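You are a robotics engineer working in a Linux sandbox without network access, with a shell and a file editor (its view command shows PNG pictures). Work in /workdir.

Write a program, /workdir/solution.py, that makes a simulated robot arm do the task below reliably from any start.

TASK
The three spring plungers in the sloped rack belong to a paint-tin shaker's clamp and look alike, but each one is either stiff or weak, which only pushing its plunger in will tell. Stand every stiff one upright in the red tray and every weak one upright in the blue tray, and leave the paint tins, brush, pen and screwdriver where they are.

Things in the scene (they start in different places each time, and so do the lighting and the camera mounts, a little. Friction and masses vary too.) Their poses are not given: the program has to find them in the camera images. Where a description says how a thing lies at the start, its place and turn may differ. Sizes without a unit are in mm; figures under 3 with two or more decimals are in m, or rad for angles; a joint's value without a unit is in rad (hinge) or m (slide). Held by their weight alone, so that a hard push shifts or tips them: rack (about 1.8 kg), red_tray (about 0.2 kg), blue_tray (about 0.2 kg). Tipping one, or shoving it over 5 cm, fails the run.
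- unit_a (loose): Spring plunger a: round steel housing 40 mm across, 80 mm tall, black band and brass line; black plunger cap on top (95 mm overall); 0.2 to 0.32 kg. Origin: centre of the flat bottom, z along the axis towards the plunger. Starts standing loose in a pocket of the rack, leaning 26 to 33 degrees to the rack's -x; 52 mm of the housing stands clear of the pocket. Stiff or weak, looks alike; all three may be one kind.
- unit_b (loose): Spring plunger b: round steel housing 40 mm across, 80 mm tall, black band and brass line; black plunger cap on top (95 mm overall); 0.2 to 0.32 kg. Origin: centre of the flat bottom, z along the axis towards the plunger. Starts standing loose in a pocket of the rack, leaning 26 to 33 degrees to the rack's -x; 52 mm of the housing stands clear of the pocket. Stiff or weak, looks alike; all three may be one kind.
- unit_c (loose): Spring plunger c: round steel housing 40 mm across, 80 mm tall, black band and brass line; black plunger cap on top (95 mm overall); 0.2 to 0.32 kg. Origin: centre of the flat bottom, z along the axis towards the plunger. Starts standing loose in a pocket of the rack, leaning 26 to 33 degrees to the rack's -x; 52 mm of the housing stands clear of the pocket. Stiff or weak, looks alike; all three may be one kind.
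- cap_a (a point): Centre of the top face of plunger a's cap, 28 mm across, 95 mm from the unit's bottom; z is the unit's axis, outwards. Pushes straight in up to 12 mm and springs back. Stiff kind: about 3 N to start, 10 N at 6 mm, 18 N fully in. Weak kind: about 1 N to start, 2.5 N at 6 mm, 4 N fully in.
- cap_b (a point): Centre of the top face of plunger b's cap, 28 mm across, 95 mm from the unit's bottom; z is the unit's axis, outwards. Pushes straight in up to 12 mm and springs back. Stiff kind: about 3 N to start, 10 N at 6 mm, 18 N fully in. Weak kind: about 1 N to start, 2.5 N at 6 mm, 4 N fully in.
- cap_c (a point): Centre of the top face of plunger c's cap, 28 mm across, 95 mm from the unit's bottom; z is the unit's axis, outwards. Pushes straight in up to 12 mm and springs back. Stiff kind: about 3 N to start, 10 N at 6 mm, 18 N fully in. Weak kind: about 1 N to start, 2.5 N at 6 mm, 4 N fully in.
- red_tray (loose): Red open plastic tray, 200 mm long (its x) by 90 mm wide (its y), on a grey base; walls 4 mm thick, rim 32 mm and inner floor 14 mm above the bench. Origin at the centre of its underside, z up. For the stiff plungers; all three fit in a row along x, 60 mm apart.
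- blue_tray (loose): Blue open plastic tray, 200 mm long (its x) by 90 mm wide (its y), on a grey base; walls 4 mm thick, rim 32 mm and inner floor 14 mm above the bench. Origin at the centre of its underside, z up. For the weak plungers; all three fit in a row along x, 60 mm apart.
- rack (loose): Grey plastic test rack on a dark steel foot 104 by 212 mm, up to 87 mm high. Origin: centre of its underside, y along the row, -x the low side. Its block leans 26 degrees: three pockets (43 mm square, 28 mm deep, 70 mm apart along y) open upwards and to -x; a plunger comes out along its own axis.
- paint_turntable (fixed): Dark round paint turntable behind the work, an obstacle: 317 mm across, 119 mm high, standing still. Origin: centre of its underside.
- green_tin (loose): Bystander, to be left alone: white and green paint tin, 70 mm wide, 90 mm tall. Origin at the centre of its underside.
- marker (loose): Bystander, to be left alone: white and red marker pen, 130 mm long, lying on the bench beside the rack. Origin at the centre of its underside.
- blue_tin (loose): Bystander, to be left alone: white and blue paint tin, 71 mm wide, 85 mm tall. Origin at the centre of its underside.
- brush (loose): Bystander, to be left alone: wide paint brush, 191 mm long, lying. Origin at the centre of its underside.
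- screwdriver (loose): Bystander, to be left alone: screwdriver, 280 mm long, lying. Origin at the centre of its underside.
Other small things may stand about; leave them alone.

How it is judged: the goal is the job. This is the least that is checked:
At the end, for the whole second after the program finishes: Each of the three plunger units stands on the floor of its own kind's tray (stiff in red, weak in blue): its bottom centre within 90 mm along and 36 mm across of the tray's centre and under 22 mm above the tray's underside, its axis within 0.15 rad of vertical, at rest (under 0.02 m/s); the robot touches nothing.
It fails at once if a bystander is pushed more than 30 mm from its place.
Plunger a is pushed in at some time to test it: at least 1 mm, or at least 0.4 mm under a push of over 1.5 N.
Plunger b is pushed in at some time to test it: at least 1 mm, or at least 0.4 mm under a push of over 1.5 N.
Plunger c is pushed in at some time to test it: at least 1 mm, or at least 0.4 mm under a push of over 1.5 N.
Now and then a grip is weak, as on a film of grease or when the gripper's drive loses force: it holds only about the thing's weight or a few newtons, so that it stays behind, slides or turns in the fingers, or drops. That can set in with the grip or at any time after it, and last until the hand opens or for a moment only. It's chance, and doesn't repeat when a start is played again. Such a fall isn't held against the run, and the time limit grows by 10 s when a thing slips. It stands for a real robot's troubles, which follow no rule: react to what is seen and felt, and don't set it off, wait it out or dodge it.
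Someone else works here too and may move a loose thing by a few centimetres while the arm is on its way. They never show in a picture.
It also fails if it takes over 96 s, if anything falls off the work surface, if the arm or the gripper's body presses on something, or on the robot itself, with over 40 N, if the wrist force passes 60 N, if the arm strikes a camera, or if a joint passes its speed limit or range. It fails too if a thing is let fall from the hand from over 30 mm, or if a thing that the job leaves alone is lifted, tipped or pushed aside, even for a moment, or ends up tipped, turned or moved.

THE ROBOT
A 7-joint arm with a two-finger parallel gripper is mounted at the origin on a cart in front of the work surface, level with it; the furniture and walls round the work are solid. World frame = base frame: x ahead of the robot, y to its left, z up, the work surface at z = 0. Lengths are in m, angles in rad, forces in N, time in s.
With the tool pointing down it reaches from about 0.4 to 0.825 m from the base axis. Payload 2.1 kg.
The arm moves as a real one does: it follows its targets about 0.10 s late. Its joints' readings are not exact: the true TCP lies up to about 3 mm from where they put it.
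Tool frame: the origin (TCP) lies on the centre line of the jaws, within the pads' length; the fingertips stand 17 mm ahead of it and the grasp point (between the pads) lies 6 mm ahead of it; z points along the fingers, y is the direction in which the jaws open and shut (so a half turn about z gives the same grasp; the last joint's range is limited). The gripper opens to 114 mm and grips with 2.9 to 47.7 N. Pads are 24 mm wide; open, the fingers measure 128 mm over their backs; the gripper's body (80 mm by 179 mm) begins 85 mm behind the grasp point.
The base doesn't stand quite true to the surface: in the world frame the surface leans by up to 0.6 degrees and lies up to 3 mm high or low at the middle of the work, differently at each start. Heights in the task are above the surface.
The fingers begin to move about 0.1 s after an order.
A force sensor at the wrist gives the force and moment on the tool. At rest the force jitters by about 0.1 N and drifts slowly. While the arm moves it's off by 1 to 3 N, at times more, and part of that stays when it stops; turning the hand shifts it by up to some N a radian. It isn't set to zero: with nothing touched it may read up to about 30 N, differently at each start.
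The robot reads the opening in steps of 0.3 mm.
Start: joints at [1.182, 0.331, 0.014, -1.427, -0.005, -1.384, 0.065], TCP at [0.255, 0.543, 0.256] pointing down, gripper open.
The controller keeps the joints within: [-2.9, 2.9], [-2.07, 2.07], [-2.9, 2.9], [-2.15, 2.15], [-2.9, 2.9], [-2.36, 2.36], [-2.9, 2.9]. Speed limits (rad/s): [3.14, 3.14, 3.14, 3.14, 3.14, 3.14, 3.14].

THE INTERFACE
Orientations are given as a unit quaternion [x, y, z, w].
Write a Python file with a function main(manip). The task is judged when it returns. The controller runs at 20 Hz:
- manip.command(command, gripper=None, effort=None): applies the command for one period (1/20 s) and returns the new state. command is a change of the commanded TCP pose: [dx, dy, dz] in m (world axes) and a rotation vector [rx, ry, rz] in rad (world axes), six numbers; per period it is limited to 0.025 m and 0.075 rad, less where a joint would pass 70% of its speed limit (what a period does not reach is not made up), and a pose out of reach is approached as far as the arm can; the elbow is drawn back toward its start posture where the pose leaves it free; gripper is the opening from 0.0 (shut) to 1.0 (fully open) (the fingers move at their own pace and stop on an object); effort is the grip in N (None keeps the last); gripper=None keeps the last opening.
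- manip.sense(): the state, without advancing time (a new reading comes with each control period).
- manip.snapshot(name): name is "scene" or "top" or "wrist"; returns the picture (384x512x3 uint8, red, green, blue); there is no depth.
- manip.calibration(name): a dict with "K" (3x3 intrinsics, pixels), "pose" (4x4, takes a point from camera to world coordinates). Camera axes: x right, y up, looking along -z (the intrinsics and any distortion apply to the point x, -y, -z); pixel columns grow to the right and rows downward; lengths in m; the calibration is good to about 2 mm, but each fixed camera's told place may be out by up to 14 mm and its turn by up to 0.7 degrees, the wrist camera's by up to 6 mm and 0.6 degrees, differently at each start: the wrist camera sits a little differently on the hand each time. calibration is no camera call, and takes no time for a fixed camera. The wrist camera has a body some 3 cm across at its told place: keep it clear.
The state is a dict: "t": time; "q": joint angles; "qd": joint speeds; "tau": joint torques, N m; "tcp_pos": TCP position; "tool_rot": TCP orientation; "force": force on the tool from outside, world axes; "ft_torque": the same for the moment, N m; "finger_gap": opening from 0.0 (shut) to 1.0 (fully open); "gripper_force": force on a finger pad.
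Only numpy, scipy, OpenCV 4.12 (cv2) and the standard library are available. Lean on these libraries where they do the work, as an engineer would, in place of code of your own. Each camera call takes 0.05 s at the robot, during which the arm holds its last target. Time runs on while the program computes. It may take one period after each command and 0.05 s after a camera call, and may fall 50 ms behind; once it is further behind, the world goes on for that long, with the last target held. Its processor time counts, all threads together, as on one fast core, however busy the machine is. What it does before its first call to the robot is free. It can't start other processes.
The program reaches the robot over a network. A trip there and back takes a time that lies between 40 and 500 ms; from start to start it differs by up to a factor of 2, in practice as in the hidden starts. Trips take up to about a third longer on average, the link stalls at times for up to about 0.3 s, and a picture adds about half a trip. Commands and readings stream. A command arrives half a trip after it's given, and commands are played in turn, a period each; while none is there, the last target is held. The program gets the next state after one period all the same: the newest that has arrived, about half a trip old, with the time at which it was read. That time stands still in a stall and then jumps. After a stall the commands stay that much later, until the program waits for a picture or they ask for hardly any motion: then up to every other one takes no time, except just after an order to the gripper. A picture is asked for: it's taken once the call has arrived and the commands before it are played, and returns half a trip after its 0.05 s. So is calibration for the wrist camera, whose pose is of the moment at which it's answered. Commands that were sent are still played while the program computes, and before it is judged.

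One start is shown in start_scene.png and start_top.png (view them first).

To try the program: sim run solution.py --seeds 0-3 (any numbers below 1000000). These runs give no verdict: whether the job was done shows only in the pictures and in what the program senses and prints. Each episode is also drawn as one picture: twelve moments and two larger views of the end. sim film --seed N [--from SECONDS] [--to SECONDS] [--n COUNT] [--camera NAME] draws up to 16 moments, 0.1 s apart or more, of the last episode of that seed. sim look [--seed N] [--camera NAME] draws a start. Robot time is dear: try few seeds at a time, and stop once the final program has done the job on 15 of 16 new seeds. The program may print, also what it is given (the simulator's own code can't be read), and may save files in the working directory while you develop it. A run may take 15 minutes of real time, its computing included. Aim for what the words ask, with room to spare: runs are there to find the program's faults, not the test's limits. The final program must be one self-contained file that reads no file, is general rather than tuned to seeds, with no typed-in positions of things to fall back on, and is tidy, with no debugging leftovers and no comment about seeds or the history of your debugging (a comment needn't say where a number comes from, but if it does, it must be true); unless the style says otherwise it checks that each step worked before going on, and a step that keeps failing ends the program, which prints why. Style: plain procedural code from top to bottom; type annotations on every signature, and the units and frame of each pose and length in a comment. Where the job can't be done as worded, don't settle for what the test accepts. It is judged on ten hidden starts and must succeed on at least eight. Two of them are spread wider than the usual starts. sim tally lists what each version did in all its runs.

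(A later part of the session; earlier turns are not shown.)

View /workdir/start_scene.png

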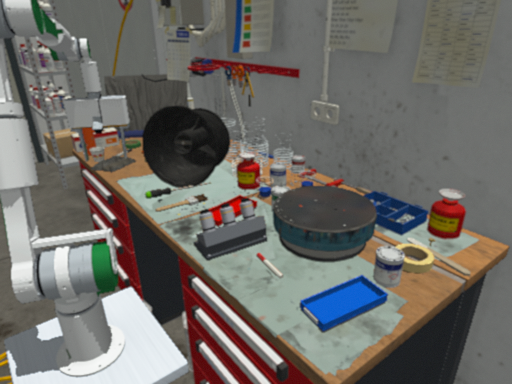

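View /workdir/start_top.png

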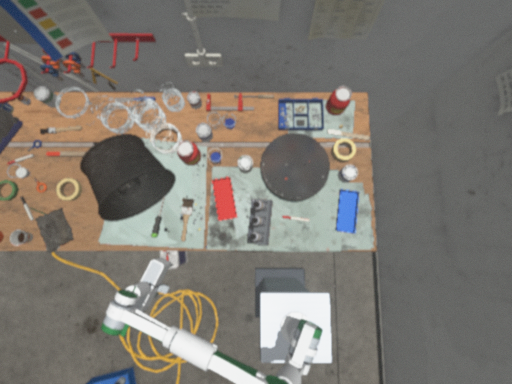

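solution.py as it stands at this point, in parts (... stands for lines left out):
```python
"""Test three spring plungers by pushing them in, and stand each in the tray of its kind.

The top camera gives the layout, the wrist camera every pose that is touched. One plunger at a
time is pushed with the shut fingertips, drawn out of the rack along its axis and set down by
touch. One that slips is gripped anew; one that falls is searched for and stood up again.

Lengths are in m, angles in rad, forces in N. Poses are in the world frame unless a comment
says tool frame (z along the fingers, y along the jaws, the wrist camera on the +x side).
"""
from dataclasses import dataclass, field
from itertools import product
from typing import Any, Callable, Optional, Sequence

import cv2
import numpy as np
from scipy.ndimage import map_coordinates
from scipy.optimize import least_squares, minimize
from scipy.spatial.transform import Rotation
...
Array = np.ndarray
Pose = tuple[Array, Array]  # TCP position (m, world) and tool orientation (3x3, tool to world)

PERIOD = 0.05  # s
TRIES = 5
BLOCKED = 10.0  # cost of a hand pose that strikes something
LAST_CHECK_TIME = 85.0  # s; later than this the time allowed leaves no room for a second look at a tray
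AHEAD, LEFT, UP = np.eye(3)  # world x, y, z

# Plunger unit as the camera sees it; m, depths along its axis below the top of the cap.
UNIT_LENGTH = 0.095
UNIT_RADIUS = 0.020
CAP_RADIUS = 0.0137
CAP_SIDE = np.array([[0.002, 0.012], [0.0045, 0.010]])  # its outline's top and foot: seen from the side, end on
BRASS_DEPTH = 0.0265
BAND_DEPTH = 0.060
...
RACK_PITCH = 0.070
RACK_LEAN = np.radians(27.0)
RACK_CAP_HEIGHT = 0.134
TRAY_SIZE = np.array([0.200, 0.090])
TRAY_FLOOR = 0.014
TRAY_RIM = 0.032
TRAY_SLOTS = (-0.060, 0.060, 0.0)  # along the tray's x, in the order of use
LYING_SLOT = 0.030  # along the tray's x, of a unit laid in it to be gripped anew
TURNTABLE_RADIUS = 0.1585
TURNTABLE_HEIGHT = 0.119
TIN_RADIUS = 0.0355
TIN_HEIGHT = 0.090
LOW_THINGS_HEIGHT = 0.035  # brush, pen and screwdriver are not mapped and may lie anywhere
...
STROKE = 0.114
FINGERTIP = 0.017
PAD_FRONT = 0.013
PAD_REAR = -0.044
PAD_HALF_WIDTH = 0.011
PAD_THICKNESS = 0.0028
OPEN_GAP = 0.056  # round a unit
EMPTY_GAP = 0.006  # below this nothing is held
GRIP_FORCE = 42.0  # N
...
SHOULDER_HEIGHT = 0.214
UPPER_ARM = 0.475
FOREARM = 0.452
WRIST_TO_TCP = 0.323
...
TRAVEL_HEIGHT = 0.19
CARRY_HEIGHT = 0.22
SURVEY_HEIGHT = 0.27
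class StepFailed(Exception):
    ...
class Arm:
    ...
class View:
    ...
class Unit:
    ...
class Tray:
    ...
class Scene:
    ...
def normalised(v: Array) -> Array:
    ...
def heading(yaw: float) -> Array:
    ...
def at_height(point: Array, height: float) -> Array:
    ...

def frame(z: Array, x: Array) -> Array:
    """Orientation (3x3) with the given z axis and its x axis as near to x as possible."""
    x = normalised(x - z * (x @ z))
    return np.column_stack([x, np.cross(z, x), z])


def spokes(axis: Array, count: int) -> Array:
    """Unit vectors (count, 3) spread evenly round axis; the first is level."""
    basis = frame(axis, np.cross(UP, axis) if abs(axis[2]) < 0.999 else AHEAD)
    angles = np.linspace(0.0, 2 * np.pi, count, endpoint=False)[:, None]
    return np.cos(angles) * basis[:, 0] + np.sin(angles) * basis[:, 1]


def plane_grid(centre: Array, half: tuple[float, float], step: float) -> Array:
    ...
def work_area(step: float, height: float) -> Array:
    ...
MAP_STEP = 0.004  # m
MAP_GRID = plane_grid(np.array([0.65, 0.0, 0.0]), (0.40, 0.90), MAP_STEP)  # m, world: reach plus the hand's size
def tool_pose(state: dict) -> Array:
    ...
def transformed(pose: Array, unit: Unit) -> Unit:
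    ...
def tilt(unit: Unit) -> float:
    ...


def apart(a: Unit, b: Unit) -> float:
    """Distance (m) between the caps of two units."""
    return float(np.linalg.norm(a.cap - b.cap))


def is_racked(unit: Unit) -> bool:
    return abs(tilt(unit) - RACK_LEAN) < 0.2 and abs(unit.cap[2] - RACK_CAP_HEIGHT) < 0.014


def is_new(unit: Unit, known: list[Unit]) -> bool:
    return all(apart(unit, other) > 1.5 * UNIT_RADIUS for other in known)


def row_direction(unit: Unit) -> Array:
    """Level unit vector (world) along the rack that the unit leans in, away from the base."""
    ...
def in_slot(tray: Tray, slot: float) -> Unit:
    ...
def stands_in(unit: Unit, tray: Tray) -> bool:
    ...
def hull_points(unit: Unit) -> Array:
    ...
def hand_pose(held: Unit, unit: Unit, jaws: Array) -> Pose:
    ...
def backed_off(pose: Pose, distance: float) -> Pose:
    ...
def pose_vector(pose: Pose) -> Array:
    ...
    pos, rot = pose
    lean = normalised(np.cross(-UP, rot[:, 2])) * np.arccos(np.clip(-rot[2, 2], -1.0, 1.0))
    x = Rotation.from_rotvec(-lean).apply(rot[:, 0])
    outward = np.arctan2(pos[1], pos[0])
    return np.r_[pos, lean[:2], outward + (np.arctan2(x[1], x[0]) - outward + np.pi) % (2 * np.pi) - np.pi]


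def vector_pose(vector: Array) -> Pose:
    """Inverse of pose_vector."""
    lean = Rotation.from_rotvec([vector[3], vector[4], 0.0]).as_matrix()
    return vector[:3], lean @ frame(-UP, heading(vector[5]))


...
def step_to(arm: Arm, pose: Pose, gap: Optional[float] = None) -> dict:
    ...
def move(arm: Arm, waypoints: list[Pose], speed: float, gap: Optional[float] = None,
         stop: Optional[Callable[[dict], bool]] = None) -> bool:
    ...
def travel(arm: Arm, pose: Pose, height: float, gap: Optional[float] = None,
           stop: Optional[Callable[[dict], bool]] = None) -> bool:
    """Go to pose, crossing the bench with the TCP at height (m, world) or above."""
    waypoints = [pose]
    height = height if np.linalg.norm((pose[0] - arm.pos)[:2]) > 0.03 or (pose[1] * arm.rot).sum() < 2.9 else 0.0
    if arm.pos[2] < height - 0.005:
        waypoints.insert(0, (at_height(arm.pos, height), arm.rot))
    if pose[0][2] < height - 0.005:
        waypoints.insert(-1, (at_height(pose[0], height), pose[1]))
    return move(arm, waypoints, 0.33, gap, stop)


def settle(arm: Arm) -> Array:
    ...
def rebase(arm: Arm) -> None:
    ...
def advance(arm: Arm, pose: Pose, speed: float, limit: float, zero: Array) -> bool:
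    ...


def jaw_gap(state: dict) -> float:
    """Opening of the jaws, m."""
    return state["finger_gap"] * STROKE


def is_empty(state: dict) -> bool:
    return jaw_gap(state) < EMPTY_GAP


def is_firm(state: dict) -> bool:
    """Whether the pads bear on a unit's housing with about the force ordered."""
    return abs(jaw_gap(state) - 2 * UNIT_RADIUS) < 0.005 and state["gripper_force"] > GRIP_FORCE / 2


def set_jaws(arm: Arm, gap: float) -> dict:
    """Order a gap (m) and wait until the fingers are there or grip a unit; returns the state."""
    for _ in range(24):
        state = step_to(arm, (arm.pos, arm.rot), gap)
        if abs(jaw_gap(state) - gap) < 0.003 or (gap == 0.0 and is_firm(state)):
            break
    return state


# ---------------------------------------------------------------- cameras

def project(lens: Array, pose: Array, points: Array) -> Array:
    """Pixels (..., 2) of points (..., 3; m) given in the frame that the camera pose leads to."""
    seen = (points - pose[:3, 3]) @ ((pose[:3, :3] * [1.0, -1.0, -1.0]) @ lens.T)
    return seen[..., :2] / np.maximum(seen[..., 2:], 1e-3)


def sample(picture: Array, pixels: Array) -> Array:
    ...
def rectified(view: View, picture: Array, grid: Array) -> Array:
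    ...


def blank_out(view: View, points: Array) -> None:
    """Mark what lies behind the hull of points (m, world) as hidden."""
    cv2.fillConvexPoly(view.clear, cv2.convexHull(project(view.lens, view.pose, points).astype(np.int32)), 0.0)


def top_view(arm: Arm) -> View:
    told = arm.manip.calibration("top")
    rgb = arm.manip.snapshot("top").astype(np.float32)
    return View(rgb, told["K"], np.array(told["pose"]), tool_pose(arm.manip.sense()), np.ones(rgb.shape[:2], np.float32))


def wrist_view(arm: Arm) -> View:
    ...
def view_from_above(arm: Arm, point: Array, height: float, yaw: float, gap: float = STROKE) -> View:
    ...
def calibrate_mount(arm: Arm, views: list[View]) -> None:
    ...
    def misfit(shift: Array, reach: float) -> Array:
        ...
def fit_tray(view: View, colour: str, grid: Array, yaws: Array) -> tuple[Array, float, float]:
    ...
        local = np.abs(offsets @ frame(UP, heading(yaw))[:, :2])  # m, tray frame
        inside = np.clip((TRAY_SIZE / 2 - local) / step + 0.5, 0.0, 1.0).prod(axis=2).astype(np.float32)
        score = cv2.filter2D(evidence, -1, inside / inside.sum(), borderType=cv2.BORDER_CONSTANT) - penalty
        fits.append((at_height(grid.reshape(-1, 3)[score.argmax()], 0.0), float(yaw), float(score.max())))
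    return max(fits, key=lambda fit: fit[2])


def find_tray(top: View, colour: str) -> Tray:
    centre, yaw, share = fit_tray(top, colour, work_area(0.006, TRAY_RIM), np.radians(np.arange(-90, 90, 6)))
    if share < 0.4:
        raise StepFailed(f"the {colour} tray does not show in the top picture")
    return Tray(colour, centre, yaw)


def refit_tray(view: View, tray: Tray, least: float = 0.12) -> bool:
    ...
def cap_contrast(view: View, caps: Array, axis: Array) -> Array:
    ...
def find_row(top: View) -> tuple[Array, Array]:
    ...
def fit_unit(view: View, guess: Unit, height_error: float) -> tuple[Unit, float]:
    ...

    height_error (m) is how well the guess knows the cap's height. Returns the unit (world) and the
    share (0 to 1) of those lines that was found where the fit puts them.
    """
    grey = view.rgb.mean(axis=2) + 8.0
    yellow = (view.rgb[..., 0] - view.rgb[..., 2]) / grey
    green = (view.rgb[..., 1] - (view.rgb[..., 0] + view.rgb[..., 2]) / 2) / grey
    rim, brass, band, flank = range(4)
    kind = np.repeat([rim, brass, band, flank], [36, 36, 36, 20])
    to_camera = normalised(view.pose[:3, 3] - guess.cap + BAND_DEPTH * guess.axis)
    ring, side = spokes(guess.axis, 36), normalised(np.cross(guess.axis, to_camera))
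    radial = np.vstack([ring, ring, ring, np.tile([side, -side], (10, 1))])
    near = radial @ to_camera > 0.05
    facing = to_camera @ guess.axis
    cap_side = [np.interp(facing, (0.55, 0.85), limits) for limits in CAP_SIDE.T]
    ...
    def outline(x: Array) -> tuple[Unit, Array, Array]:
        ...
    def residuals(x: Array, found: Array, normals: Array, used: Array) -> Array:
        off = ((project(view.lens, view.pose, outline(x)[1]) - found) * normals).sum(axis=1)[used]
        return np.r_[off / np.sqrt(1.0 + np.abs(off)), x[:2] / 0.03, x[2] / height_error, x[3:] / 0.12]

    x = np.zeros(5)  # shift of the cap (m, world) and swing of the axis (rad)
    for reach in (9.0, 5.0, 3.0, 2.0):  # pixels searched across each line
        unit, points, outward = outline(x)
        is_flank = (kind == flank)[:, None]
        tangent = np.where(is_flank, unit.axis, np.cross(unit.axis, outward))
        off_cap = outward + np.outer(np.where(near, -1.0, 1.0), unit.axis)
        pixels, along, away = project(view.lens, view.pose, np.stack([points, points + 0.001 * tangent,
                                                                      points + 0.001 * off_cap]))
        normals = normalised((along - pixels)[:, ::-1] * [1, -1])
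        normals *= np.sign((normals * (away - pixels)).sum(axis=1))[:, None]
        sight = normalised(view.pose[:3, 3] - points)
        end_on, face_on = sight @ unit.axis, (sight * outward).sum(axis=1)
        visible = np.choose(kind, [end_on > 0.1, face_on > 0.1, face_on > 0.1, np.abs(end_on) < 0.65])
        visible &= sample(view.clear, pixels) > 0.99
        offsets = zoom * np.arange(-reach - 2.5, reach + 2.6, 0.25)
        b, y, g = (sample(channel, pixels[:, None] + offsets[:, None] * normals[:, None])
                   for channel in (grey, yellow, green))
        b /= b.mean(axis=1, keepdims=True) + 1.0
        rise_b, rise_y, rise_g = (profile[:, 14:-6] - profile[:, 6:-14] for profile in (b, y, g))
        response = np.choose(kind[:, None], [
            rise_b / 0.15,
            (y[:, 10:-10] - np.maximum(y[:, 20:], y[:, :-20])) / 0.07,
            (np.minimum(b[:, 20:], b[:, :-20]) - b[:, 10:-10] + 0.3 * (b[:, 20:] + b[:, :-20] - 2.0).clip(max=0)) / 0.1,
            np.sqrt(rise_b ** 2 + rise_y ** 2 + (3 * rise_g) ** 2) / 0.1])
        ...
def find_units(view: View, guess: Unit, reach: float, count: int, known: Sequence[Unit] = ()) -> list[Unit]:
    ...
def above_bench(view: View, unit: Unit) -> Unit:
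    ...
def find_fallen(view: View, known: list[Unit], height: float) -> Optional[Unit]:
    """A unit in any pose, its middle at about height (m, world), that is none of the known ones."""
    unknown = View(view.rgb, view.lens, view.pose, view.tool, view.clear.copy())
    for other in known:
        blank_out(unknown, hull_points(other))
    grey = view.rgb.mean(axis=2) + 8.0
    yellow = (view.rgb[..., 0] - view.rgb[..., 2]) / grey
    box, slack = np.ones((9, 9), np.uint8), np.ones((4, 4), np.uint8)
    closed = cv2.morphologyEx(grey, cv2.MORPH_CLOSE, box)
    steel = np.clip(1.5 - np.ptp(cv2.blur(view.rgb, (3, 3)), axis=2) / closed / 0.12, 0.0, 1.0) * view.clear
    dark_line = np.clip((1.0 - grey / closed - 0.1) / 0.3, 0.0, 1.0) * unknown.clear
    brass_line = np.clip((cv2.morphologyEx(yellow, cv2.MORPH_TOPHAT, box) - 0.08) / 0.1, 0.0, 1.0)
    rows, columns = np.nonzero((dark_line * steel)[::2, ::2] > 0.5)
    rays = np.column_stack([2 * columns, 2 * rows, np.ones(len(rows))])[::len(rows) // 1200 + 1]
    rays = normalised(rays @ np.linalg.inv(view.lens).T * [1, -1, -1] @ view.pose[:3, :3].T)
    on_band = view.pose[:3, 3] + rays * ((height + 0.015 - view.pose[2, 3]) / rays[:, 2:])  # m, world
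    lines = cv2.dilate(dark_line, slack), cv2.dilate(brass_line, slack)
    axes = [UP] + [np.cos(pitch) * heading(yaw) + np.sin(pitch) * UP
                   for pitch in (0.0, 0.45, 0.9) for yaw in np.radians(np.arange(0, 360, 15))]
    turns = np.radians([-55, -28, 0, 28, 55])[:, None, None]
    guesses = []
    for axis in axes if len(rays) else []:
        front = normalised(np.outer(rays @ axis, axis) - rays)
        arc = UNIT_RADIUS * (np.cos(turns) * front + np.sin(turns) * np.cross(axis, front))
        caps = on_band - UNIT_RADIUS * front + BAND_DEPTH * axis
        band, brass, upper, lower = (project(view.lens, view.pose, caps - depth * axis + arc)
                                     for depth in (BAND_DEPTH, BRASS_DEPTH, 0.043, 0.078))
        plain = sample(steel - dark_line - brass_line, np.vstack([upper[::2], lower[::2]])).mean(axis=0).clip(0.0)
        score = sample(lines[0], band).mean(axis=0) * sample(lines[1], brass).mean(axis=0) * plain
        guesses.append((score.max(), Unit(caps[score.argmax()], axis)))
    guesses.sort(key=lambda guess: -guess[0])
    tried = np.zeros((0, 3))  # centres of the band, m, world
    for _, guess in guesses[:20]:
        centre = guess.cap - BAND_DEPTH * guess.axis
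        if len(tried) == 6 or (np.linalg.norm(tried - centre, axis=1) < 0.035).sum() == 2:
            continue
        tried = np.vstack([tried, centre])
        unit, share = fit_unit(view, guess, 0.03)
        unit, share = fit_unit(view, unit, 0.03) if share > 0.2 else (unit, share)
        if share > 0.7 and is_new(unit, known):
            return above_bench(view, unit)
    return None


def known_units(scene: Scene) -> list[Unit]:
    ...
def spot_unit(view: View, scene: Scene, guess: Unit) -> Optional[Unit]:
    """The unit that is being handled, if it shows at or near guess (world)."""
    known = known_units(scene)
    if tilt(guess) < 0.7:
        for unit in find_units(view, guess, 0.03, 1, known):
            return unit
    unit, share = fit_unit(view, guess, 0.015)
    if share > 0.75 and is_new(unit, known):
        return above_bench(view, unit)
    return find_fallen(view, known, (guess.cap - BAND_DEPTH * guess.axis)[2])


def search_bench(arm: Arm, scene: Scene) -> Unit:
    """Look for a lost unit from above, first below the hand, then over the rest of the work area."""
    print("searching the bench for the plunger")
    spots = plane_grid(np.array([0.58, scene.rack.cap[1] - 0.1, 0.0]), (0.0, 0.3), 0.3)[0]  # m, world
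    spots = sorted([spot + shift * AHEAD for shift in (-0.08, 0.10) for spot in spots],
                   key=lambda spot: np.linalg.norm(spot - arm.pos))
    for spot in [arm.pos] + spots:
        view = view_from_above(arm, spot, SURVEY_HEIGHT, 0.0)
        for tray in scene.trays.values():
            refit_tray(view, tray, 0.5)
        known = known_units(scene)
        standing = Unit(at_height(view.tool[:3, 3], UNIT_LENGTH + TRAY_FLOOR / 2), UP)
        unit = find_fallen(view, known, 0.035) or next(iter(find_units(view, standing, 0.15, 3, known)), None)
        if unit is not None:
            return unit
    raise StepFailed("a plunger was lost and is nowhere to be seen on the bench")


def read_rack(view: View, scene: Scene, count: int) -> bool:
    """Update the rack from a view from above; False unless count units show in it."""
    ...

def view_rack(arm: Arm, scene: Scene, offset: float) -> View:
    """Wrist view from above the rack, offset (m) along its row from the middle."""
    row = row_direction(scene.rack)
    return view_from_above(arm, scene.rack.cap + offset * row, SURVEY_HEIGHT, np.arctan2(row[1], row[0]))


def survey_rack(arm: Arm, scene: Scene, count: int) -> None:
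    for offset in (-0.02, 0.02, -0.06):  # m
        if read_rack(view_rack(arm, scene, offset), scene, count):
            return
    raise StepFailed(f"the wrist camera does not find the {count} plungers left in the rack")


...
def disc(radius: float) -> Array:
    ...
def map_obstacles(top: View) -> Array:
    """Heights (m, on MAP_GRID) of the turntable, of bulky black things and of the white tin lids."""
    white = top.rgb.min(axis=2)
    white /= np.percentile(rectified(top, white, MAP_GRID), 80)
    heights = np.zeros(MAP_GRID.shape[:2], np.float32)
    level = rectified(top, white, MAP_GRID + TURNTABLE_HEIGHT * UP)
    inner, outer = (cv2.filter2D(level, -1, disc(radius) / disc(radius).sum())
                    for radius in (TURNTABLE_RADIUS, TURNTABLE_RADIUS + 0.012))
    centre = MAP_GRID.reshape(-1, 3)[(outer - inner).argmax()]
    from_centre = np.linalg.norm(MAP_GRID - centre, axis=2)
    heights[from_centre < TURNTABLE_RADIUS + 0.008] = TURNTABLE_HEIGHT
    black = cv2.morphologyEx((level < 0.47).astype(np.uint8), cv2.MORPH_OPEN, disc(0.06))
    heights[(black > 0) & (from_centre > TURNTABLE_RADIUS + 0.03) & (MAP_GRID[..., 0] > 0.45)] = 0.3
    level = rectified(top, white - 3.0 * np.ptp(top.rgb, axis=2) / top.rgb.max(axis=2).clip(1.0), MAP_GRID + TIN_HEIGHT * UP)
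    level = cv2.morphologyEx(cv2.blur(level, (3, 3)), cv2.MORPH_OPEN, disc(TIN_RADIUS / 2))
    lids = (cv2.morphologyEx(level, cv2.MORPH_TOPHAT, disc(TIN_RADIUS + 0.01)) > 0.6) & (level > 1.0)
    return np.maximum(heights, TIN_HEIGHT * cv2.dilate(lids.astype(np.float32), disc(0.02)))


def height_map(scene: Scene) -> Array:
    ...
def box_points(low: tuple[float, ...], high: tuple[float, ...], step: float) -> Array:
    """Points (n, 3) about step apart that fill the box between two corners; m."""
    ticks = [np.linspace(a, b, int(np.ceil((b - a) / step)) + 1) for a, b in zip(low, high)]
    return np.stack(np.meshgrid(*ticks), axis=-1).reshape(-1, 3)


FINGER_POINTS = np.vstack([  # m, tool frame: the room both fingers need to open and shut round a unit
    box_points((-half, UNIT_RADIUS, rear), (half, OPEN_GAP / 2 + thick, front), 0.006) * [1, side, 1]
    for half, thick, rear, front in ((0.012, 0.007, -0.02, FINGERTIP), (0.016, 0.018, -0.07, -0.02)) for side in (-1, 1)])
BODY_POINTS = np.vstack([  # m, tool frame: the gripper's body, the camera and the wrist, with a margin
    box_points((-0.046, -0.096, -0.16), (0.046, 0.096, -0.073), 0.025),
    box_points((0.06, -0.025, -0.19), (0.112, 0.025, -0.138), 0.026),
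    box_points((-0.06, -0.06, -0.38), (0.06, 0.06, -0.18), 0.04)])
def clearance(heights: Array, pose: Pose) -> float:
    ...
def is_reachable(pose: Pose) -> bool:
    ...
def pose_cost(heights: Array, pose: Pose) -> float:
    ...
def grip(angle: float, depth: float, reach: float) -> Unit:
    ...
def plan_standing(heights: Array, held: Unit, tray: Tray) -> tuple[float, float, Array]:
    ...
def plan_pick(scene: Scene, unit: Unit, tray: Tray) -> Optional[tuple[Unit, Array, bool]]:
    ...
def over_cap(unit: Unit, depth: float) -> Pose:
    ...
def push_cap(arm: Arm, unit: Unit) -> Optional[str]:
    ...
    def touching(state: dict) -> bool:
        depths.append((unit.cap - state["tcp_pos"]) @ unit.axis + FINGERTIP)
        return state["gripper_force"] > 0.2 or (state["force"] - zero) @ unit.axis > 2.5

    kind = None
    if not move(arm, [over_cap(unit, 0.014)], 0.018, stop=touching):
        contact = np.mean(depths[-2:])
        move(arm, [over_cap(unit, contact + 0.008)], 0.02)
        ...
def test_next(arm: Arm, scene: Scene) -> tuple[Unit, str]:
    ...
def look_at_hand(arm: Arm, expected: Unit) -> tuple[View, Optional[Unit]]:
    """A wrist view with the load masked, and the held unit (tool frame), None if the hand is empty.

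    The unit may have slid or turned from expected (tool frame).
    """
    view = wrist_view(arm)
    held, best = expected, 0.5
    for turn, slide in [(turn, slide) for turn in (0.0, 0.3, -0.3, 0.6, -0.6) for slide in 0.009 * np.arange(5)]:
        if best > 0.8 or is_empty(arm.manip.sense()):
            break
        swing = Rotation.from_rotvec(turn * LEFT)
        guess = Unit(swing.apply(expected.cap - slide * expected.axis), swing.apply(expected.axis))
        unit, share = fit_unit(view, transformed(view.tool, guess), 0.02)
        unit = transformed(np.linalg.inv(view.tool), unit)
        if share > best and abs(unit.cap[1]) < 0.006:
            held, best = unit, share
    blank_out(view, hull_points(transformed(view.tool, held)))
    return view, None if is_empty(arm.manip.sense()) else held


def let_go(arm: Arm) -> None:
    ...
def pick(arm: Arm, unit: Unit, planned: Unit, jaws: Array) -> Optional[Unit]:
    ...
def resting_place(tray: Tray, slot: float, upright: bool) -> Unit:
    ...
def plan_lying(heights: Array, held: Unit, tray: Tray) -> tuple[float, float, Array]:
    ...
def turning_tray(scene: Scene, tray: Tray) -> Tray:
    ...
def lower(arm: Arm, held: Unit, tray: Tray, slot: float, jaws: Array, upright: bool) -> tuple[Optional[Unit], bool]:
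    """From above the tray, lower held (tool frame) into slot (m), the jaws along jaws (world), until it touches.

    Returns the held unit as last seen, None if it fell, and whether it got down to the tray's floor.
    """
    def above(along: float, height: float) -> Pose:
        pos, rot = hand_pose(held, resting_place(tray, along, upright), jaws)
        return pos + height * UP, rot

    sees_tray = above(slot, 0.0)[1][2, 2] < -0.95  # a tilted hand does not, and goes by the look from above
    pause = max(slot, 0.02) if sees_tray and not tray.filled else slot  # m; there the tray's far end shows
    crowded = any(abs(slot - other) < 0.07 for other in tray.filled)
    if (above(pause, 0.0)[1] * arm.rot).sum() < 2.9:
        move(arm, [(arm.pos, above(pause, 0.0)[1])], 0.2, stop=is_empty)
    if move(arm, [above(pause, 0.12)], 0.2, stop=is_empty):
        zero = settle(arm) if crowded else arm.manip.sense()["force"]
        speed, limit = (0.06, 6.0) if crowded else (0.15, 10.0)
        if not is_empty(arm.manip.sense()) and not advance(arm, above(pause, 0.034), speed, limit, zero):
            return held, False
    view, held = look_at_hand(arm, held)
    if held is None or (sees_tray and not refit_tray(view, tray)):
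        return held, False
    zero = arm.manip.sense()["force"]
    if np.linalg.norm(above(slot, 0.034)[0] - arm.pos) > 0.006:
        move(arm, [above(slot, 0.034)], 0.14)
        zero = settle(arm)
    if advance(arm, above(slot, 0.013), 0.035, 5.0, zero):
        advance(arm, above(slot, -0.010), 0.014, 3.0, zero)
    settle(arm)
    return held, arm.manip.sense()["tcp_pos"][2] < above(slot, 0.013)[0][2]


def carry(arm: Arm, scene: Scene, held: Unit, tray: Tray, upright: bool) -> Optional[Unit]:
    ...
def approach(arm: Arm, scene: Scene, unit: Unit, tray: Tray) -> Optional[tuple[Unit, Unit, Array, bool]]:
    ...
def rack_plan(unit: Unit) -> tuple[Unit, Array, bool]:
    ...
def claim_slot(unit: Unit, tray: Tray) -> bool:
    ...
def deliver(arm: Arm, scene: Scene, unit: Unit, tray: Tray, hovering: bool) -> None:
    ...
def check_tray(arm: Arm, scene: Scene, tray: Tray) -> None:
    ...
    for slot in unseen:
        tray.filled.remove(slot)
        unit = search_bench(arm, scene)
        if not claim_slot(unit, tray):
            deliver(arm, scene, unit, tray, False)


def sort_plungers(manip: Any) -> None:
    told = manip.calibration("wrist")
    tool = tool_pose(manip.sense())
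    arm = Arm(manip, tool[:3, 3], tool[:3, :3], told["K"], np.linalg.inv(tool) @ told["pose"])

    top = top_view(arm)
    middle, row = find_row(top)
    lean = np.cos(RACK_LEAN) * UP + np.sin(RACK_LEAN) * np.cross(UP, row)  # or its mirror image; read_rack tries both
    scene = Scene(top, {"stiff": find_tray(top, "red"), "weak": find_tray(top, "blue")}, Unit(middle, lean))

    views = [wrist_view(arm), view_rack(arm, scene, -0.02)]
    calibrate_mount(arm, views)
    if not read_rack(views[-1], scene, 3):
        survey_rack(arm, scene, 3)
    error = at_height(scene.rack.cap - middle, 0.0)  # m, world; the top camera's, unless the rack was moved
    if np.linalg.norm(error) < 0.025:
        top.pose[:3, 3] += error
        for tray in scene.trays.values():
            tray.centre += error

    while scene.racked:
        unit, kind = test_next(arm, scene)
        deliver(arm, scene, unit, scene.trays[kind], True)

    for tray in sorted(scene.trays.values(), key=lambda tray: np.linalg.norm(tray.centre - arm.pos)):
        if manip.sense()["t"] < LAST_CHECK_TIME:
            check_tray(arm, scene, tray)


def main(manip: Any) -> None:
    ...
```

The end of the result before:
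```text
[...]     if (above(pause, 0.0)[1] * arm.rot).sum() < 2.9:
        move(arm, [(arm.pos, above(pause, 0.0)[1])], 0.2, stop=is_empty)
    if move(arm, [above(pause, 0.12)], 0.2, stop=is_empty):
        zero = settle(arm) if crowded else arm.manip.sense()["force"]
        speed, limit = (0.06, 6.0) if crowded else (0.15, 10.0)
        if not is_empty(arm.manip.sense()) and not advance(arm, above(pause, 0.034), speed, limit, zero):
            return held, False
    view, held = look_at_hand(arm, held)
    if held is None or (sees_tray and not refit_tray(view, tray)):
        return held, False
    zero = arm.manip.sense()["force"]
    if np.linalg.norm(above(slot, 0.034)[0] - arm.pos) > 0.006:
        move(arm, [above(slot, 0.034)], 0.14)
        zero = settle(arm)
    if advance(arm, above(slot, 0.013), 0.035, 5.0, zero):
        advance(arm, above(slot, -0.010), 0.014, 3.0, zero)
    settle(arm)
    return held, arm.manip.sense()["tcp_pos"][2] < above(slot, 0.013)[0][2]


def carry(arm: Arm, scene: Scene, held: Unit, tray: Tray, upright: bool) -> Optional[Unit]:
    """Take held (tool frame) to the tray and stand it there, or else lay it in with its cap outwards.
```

```bash
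cd /workdir; python3 - <<'E'
for fn in ('solution.py','dbg.py'):
  s=open(fn).read()
  def rep(a,b):
    global s
    assert a in s,a
    s=s.replace(a,b)
  def between(a,b,new):
    global s
    i=s.index(a);j=s.index(b,i);s=s[:i]+new+s[j:]
  rep("over_cap(unit, contact + 0.008)], 0.02)","over_cap(unit, min(contact + 0.008, 0.0095))], 0.02)  # short of the end stop")
  between("def set_jaws","# -----",'''def set_jaws(arm: Arm, gap: float) -> dict:
    """Order a gap (m) and wait until the fingers are there or have shut on something; returns the state."""
    pressing = 0  # periods
    for _ in range(26):
        state = step_to(arm, (arm.pos, arm.rot), gap)
        pressing += gap == 0.0 and state["gripper_force"] > 1.0
        if abs(jaw_gap(state) - gap) < 0.003 or (pressing and is_firm(state)) or pressing > 4:
            break
    return state


''')
  between("        standing = Unit(at_height(view.tool","    raise StepFailed(\"a plunger was lost",'''        unit = find_fallen(view, known, 0.035)
        if unit is not None:
            return unit
        standing = Unit(at_height(view.tool[:3, 3], UNIT_LENGTH + TRAY_FLOOR / 2), UP)
        units = find_units(view, scene.rack, 0.1, 3, known) or find_units(view, standing, 0.15, 3, known)
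        if units:
            return units[0]
''')
  rep('''        for unit in find_units(view, guess, 0.03, 1, known):
            return unit
''','''        units = find_units(view, guess, 0.03, 1, known)
        if units:
            return units[0]
''')
  rep("[(turn, slide) for turn in (0.0, 0.3, -0.3, 0.6, -0.6) for slide in 0.009 * np.arange(5)]:","product((0.0, 0.3, -0.3, 0.6, -0.6), 0.009 * np.arange(5)):  # rad, m")
  rep('''    level = rectified(top, white - 3.0 * np.ptp(top.rgb, axis=2) / top.rgb.max(axis=2).clip(1.0), MAP_GRID + TIN_HEIGHT * UP)
''','''    saturation = np.ptp(top.rgb, axis=2) / top.rgb.max(axis=2).clip(1.0)
    level = rectified(top, white - 3.0 * saturation, MAP_GRID + TIN_HEIGHT * UP)
''')
  rep("(0.016, 0.018, -0.07, -0.02)) for side in (-1, 1)])","(0.016, 0.018, -0.07, -0.02))\n    for side in (-1, 1)])")
  rep('''    return View(rgb, told["K"], np.array(told["pose"]), tool_pose(arm.manip.sense()), np.ones(rgb.shape[:2], np.float32))''','''    clear = np.ones(rgb.shape[:2], np.float32)
    return View(rgb, told["K"], np.array(told["pose"]), tool_pose(arm.manip.sense()), clear)''')
  for sig,doc in [("def top_view(arm: Arm) -> View:","Take a picture with the fixed top camera."),
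    ("def find_tray(top: View, colour: str) -> Tray:","The tray of that colour (world), from the top picture."),
    ("def survey_rack(arm: Arm, scene: Scene, count: int) -> None:","Find the rack and the count units left in it anew, from above."),
    ("def is_racked(unit: Unit) -> bool:","Whether the unit (world) has the lean and the height of one that sits in a pocket."),
    ("def is_new(unit: Unit, known: list[Unit]) -> bool:","Whether the unit is none of the known ones (all world)."),
    ("def is_empty(state: dict) -> bool:","Whether the jaws have shut on nothing."),
    ("def sort_plungers(manip: Any) -> None:","The whole job; raises StepFailed if a step keeps failing."),
    ("def vector_pose(vector: Array) -> Pose:",None)]:
    if doc: rep(sig+"\n",sig+'\n    """'+doc+'"""\n')
  rep('''    """Inverse of pose_vector."""''','''    """The TCP pose (m, world) of a vector made by pose_vector."""''')
  rep('''    """Go to pose, crossing the bench with the TCP at height (m, world) or above."""
    waypoints = [pose]
    height = height if np.linalg.norm((pose[0] - arm.pos)[:2]) > 0.03 or (pose[1] * arm.rot).sum() < 2.9 else 0.0
    if arm.pos[2] < height - 0.005:
        waypoints.insert(0, (at_height(arm.pos, height), arm.rot))
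    if pose[0][2] < height - 0.005:
        waypoints.insert(-1, (at_height(pose[0], height), pose[1]))
''','''    """Go to pose; unless it is close by, cross the bench with the TCP at height (m, world) or above."""
    waypoints = [pose]
    if np.linalg.norm((pose[0] - arm.pos)[:2]) > 0.03 or turn_between(pose[1], arm.rot) > 0.3:
        if arm.pos[2] < height - 0.005:
            waypoints.insert(0, (at_height(arm.pos, height), arm.rot))
        if pose[0][2] < height - 0.005:
            waypoints.insert(-1, (at_height(pose[0], height), pose[1]))
''')
  rep("if (above(pause, 0.0)[1] * arm.rot).sum() < 2.9:","if turn_between(above(pause, 0.0)[1], arm.rot) > 0.3:")
  rep("def spokes(",'''def turn_between(a: Array, b: Array) -> float:
    """Angle (rad) between two orientations (3x3)."""
    return float(Rotation.from_matrix(a @ b.T).magnitude())


def spokes(''')
  rep("unless a comment\nsays tool frame","unless a comment\nsays tool frame")
  rep("        response = np.choose(kind[:, None], [\n            rise_b / 0.15,\n            (y[:, 10:-10] - np.maximum(y[:, 20:], y[:, :-20])) / 0.07,\n            (np.minimum(b[:, 20:], b[:, :-20]) - b[:, 10:-10] + 0.3 * (b[:, 20:] + b[:, :-20] - 2.0).clip(max=0)) / 0.1,\n            np.sqrt(rise_b ** 2 + rise_y ** 2 + (3 * rise_g) ** 2) / 0.1])",
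  """        beside = b[:, 20:], b[:, :-20]
        response = np.choose(kind[:, None], [  # over 1 where it shows: dark to light, yellow line, dark line, any edge
            rise_b / 0.15,
            (y[:, 10:-10] - np.maximum(y[:, 20:], y[:, :-20])) / 0.07,
            (np.minimum(*beside) - b[:, 10:-10] + 0.3 * (sum(beside) - 2.0).clip(max=0.0)) / 0.1,
            np.sqrt(rise_b ** 2 + rise_y ** 2 + (3 * rise_g) ** 2) / 0.1])""")
  rep("# Plunger unit as","# Plunger unit as") 
  rep("Lengths are in m, angles","Lengths are in m, angles")
  rep("    rim, brass, band, flank = range(4)\n","\n    # Points along the model's lines, by their depth below the cap and their radius (m).\n    rim, brass, band, flank = range(4)\n")
  rep("    rows, columns = np.nonzero","\n    # Any dark line on steel may be the band; try every axis for a brass line and plain steel beside it.\n    rows, columns = np.nonzero")
  rep("    guesses.sort(key=lambda guess: -guess[0])\n","    guesses.sort(key=lambda guess: -guess[0])\n\n    # Fit the best guesses, at most two in one place.\n")
  open(fn,'w').write(s)
E
awk 'length>120{print FNR": "length}' solution.py; sed -n '/^def search_bench/,/^def height_map/p;/^def carry/,$p' solution.py; sim run solution.py --seeds 100-105
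```

```text
def search_bench(arm: Arm, scene: Scene) -> Unit:
    """Look for a lost unit from above, first below the hand, then over the rest of the work area."""
    print("searching the bench for the plunger")
    spots = plane_grid(np.array([0.58, scene.rack.cap[1] - 0.1, 0.0]), (0.0, 0.3), 0.3)[0]  # m, world
    spots = sorted([spot + shift * AHEAD for shift in (-0.08, 0.10) for spot in spots],
                   key=lambda spot: np.linalg.norm(spot - arm.pos))
    for spot in [arm.pos] + spots:
        view = view_from_above(arm, spot, SURVEY_HEIGHT, 0.0)
        for tray in scene.trays.values():
            refit_tray(view, tray, 0.5)
        known = known_units(scene)
        unit = find_fallen(view, known, 0.035)
        if unit is not None:
            return unit
        standing = Unit(at_height(view.tool[:3, 3], UNIT_LENGTH + TRAY_FLOOR / 2), UP)
        units = find_units(view, scene.rack, 0.1, 3, known) or find_units(view, standing, 0.15, 3, known)
        if units:
            return units[0]
    raise StepFailed("a plunger was lost and is nowhere to be seen on the bench")


def read_rack(view: View, scene: Scene, count: int) -> bool:
    """Update the rack from a view from above; False unless count units show in it."""
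    for axis in (scene.rack.axis, scene.rack.axis * [-1, -1, 1]):
        units = [unit for unit in find_units(view, Unit(scene.rack.cap, axis), 0.135, count) if is_racked(unit)]
        if len(units) == count:
            mean = Unit(scene.rack.cap, normalised(sum(unit.axis for unit in units)))
            row = row_direction(mean)
            scene.racked = sorted(units, key=lambda unit: unit.cap @ row)
            scene.rack = Unit(scene.racked[-1].cap - RACK_PITCH * row, mean.axis)
            return True
    return False


def view_rack(arm: Arm, scene: Scene, offset: float) -> View:
    """Wrist view from above the rack, offset (m) along its row from the middle."""
    row = row_direction(scene.rack)
    return view_from_above(arm, scene.rack.cap + offset * row, SURVEY_HEIGHT, np.arctan2(row[1], row[0]))


def survey_rack(arm: Arm, scene: Scene, count: int) -> None:
    """Find the rack and the count units left in it anew, from above."""
    for offset in (-0.02, 0.02, -0.06):  # m
        if read_rack(view_rack(arm, scene, offset), scene, count):
            return
    raise StepFailed(f"the wrist camera does not find the {count} plungers left in the rack")


# ---------------------------------------------------------------- room for the hand

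def disc(radius: float) -> Array:
    """Kernel for MAP_GRID: a disc of radius (m)."""
    return cv2.getStructuringElement(cv2.MORPH_ELLIPSE, (2 * round(radius / MAP_STEP) + 1,) * 2)


def map_obstacles(top: View) -> Array:
    """Heights (m, on MAP_GRID) of the turntable, of bulky black things and of the white tin lids."""
    white = top.rgb.min(axis=2)
    white /= np.percentile(rectified(top, white, MAP_GRID), 80)
    heights = np.zeros(MAP_GRID.shape[:2], np.float32)
    level = rectified(top, white, MAP_GRID + TURNTABLE_HEIGHT * UP)
    inner, outer = (cv2.filter2D(level, -1, disc(radius) / disc(radius).sum())
                    for radius in (TURNTABLE_RADIUS, TURNTABLE_RADIUS + 0.012))
    centre = MAP_GRID.reshape(-1, 3)[(outer - inner).argmax()]
    from_centre = np.linalg.norm(MAP_GRID - centre, axis=2)
    heights[from_centre < TURNTABLE_RADIUS + 0.008] = TURNTABLE_HEIGHT
    black = cv2.morphologyEx((level < 0.47).astype(np.uint8), cv2.MORPH_OPEN, disc(0.06))
    heights[(black > 0) & (from_centre > TURNTABLE_RADIUS + 0.03) & (MAP_GRID[..., 0] > 0.45)] = 0.3
    saturation = np.ptp(top.rgb, axis=2) / top.rgb.max(axis=2).clip(1.0)
    level = rectified(top, white - 3.0 * saturation, MAP_GRID + TIN_HEIGHT * UP)
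    level = cv2.morphologyEx(cv2.blur(level, (3, 3)), cv2.MORPH_OPEN, disc(TIN_RADIUS / 2))
    lids = (cv2.morphologyEx(level, cv2.MORPH_TOPHAT, disc(TIN_RADIUS + 0.01)) > 0.6) & (level > 1.0)
    return np.maximum(heights, TIN_HEIGHT * cv2.dilate(lids.astype(np.float32), disc(0.02)))


def height_map(scene: Scene) -> Array:
def carry(arm: Arm, scene: Scene, held: Unit, tray: Tray, upright: bool) -> Optional[Unit]:
    """Take held (tool frame) to the tray and stand it there, or else lay it in with its cap outwards.

    Returns where the unit was left (world), None if it fell on the way.
    """
    for offset in (0.01, 0.04, -0.03, 0.01):  # m along the tray, of the TCP while it looks
        over = at_height(in_slot(tray, offset).cap, CARRY_HEIGHT), frame(-UP, heading(tray.yaw))
        travel(arm, over, CARRY_HEIGHT, stop=is_empty)
        view, held = look_at_hand(arm, held)
        if held is not None and refit_tray(view, tray):
            cost, slot, jaws = (plan_standing if upright else plan_lying)(height_map(scene), held, tray)
            if cost == np.inf:
                raise StepFailed(f"no free place in the {tray.colour} tray is within reach")
            held, is_down = lower(arm, held, tray, slot, jaws, upright)
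            if is_down:
                left = transformed(tool_pose(arm.manip.sense()), held)
                let_go(arm)
                return left
        if held is None:
            print("the plunger fell out of the hand")
            return None
    raise StepFailed(f"the plunger cannot be lowered to the floor of the {tray.colour} tray")


def approach(arm: Arm, scene: Scene, unit: Unit, tray: Tray) -> Optional[tuple[Unit, Unit, Array, bool]]:
    """Bring the open hand just above the unit (world) and look; None if it does not show there.

    Otherwise the unit as now seen, followed by the plan for it as plan_pick gives it.
    """
    for _ in range(TRIES):
        plan = rack_plan(unit) if is_racked(unit) else plan_pick(scene, unit, tray)
        if plan is None:
            raise StepFailed("a fallen plunger lies where the hand has no room to grip it")
        travel(arm, backed_off(hand_pose(plan[0], unit, plan[1]), 0.08), TRAVEL_HEIGHT, OPEN_GAP)
        seen = spot_unit(wrist_view(arm), scene, unit)
        if seen is None:
            break
        if apart(seen, unit) < 0.015 and seen.axis @ unit.axis > np.cos(0.2):
            return (seen, *plan)
        unit = seen
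    return None


def rack_plan(unit: Unit) -> tuple[Unit, Array, bool]:
    """As plan_pick, for a racked unit: down its axis, the jaws opening the way it leans."""
    return grip(0.0, 0.042, 0.012), over_cap(unit, 0.0)[1][:, 1], True


def claim_slot(unit: Unit, tray: Tray) -> bool:
    """If the unit (world) stands in a free slot of the tray, mark that slot filled and return True."""
    for slot in TRAY_SLOTS:
        if slot not in tray.filled and stands_in(unit, tray) and apart(unit, in_slot(tray, slot)) < 0.017:
            tray.filled.append(slot)
            print(f"it stands in the {tray.colour} tray")
            return True
    return False


def deliver(arm: Arm, scene: Scene, unit: Unit, tray: Tray, hovering: bool) -> None:
    """Get the unit (world) to stand in a slot of the tray; hovering if the hand is already just above it."""
    for _ in range(TRIES):
        ready = (unit, *rack_plan(unit)) if hovering else approach(arm, scene, unit, tray)
        left = None
        if ready is not None:
            left, planned, jaws, upright = ready
            goal = tray if upright else turning_tray(scene, tray)
            held = pick(arm, left, planned, jaws)
            if held is not None:
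                left = carry(arm, scene, held, goal, upright)
        unit = None if left is None else spot_unit(wrist_view(arm), scene, left)
        hovering = unit is not None and is_racked(unit) and apart(unit, left) < 0.012
        if unit is None:
            unit = search_bench(arm, scene)
        if claim_slot(unit, tray):
            return
    raise StepFailed(f"a plunger could not be stood in the {tray.colour} tray in {TRIES} tries")


def check_tray(arm: Arm, scene: Scene, tray: Tray) -> None:
    """Make sure that the units put into the tray still stand in it, and fetch back any that does not."""
    unseen = list(tray.filled)
    for offset in (0.045, -0.01):  # m along the tray, of the TCP while it looks
        if unseen:
            view = view_from_above(arm, in_slot(tray, offset).cap, CARRY_HEIGHT, tray.yaw)
            refit_tray(view, tray)
            unseen = [slot for slot in unseen
                      if not any(stands_in(unit, tray) for unit in find_units(view, in_slot(tray, slot), 0.027, 1))]
    for slot in unseen:
        tray.filled.remove(slot)
        unit = search_bench(arm, scene)
        if not claim_slot(unit, tray):
            deliver(arm, scene, unit, tray, False)


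def sort_plungers(manip: Any) -> None:
    """The whole job; raises StepFailed if a step keeps failing."""
    told = manip.calibration("wrist")
    tool = tool_pose(manip.sense())
    arm = Arm(manip, tool[:3, 3], tool[:3, :3], told["K"], np.linalg.inv(tool) @ told["pose"])

    top = top_view(arm)
    middle, row = find_row(top)
    lean = np.cos(RACK_LEAN) * UP + np.sin(RACK_LEAN) * np.cross(UP, row)  # or its mirror image; read_rack tries both
    scene = Scene(top, {"stiff": find_tray(top, "red"), "weak": find_tray(top, "blue")}, Unit(middle, lean))

    views = [wrist_view(arm), view_rack(arm, scene, -0.02)]
    calibrate_mount(arm, views)
    if not read_rack(views[-1], scene, 3):
        survey_rack(arm, scene, 3)
    error = at_height(scene.rack.cap - middle, 0.0)  # m, world; the top camera's, unless the rack was moved
    if np.linalg.norm(error) < 0.025:
        top.pose[:3, 3] += error
        for tray in scene.trays.values():
            tray.centre += error

    while scene.racked:
        unit, kind = test_next(arm, scene)
        deliver(arm, scene, unit, scene.trays[kind], True)

    for tray in sorted(scene.trays.values(), key=lambda tray: np.linalg.norm(tray.centre - arm.pos)):
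        if manip.sense()["t"] < LAST_CHECK_TIME:
            check_tray(arm, scene, tray)


def main(manip: Any) -> None:
    try:
        sort_plungers(manip)
        print("done: every plunger stands in the tray of its kind")
    except StepFailed as reason:
        print(f"stopped: {reason}")
seed 100: ran (65.96 s, 0.77 s of it while the program computed)
  peaks (forces smoothed over 0.04 s; joint_speed as a share of its limit): {'wrist_N': 23.64, 'joint_speed': 0.51}
  printed:
    plunger pushed in 4.8 mm with 7.0 N: stiff
    it stands in the red tray
    plunger pushed in 7.7 mm with 2.6 N: weak
    it stands in the blue tray
    plunger pushed in 7.1 mm with 3.3 N: weak
    it stands in the blue tray
    done: every plunger stands in the tray of its kind
seed 101: ran (66.88 s, 0.97 s of it while the program computed)
  peaks (forces smoothed over 0.04 s; joint_speed as a share of its limit): {'wrist_N': 10.44, 'joint_speed': 0.35}
  printed:
    plunger pushed in 5.4 mm with 8.8 N: stiff
    it stands in the red tray
    plunger pushed in 7.7 mm with 3.0 N: weak
    it stands in the blue tray
    plunger pushed in 7.6 mm with 2.6 N: weak
    it stands in the blue tray
    done: every plunger stands in the tray of its kind
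seed 102: ran (68.11 s, 0.81 s of it while the program computed)
  peaks (forces smoothed over 0.04 s; joint_speed as a share of its limit): {'wrist_N': 16.41, 'joint_speed': 0.34}; upsets: ['red_tray was moved 26 mm at 14.8 s']
  printed:
    plunger pushed in 5.0 mm with 8.0 N: stiff
    it stands in the red tray
    plunger pushed in 7.7 mm with 2.8 N: weak
    it stands in the blue tray
    plunger pushed in 4.5 mm with 7.6 N: stiff
    it stands in the red tray
    done: every plunger stands in the tray of its kind
seed 103: ran (64.98 s, 1.09 s of it while the program computed)
  peaks (forces smoothed over 0.04 s; joint_speed as a share of its limit): {'wrist_N': 15.08, 'joint_speed': 0.29}; upsets: ['red_tray was moved 18 mm at 50.5 s']
  printed:
    plunger pushed in 6.3 mm with 2.1 N: weak
    it stands in the blue tray
    plunger pushed in 7.2 mm with 3.2 N: weak
    it stands in the blue tray
    plunger pushed in 3.6 mm with 7.0 N: stiff
    it stands in the red tray
    done: every plunger stands in the tray of its kind
seed 104: ran (66.88 s, 0.84 s of it while the program computed)
  peaks (forces smoothed over 0.04 s; joint_speed as a share of its limit): {'wrist_N': 13.29, 'joint_speed': 0.34}
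  printed:
    plunger pushed in 5.0 mm with 7.8 N: stiff
    it stands in the red tray
    plunger pushed in 7.0 mm with 2.7 N: weak
    it stands in the blue tray
    plunger pushed in 5.1 mm with 7.7 N: stiff
    it stands in the red tray
    done: every plunger stands in the tray of its kind
seed 105: ran (70.06 s, 0.82 s of it while the program computed)
  peaks (forces smoothed over 0.04 s; joint_speed as a share of its limit): {'wrist_N': 10.63, 'joint_speed': 0.34}; upsets: ['red_tray was moved 29 mm at 56.2 s']
  printed:
    plunger pushed in 7.3 mm with 2.9 N: weak
    it stands in the blue tray
    plunger pushed in 7.6 mm with 2.4 N: weak
    it stands in the blue tray
    plunger pushed in 4.3 mm with 7.3 N: stiff
    it stands in the red tray
    done: every plunger stands in the tray of its kind
seed 100 drawn, picture: /workdir/pics/film_28_100.png
seed 101 drawn, picture: /workdir/pics/film_28_101.png
seed 102 drawn, picture: /workdir/pics/film_28_102.png
seed 103 drawn, picture: /workdir/pics/film_28_103.png
seed 104 drawn, picture: /workdir/pics/film_28_104.png
seed 105 drawn, picture: /workdir/pics/film_28_105.png
6 run
```

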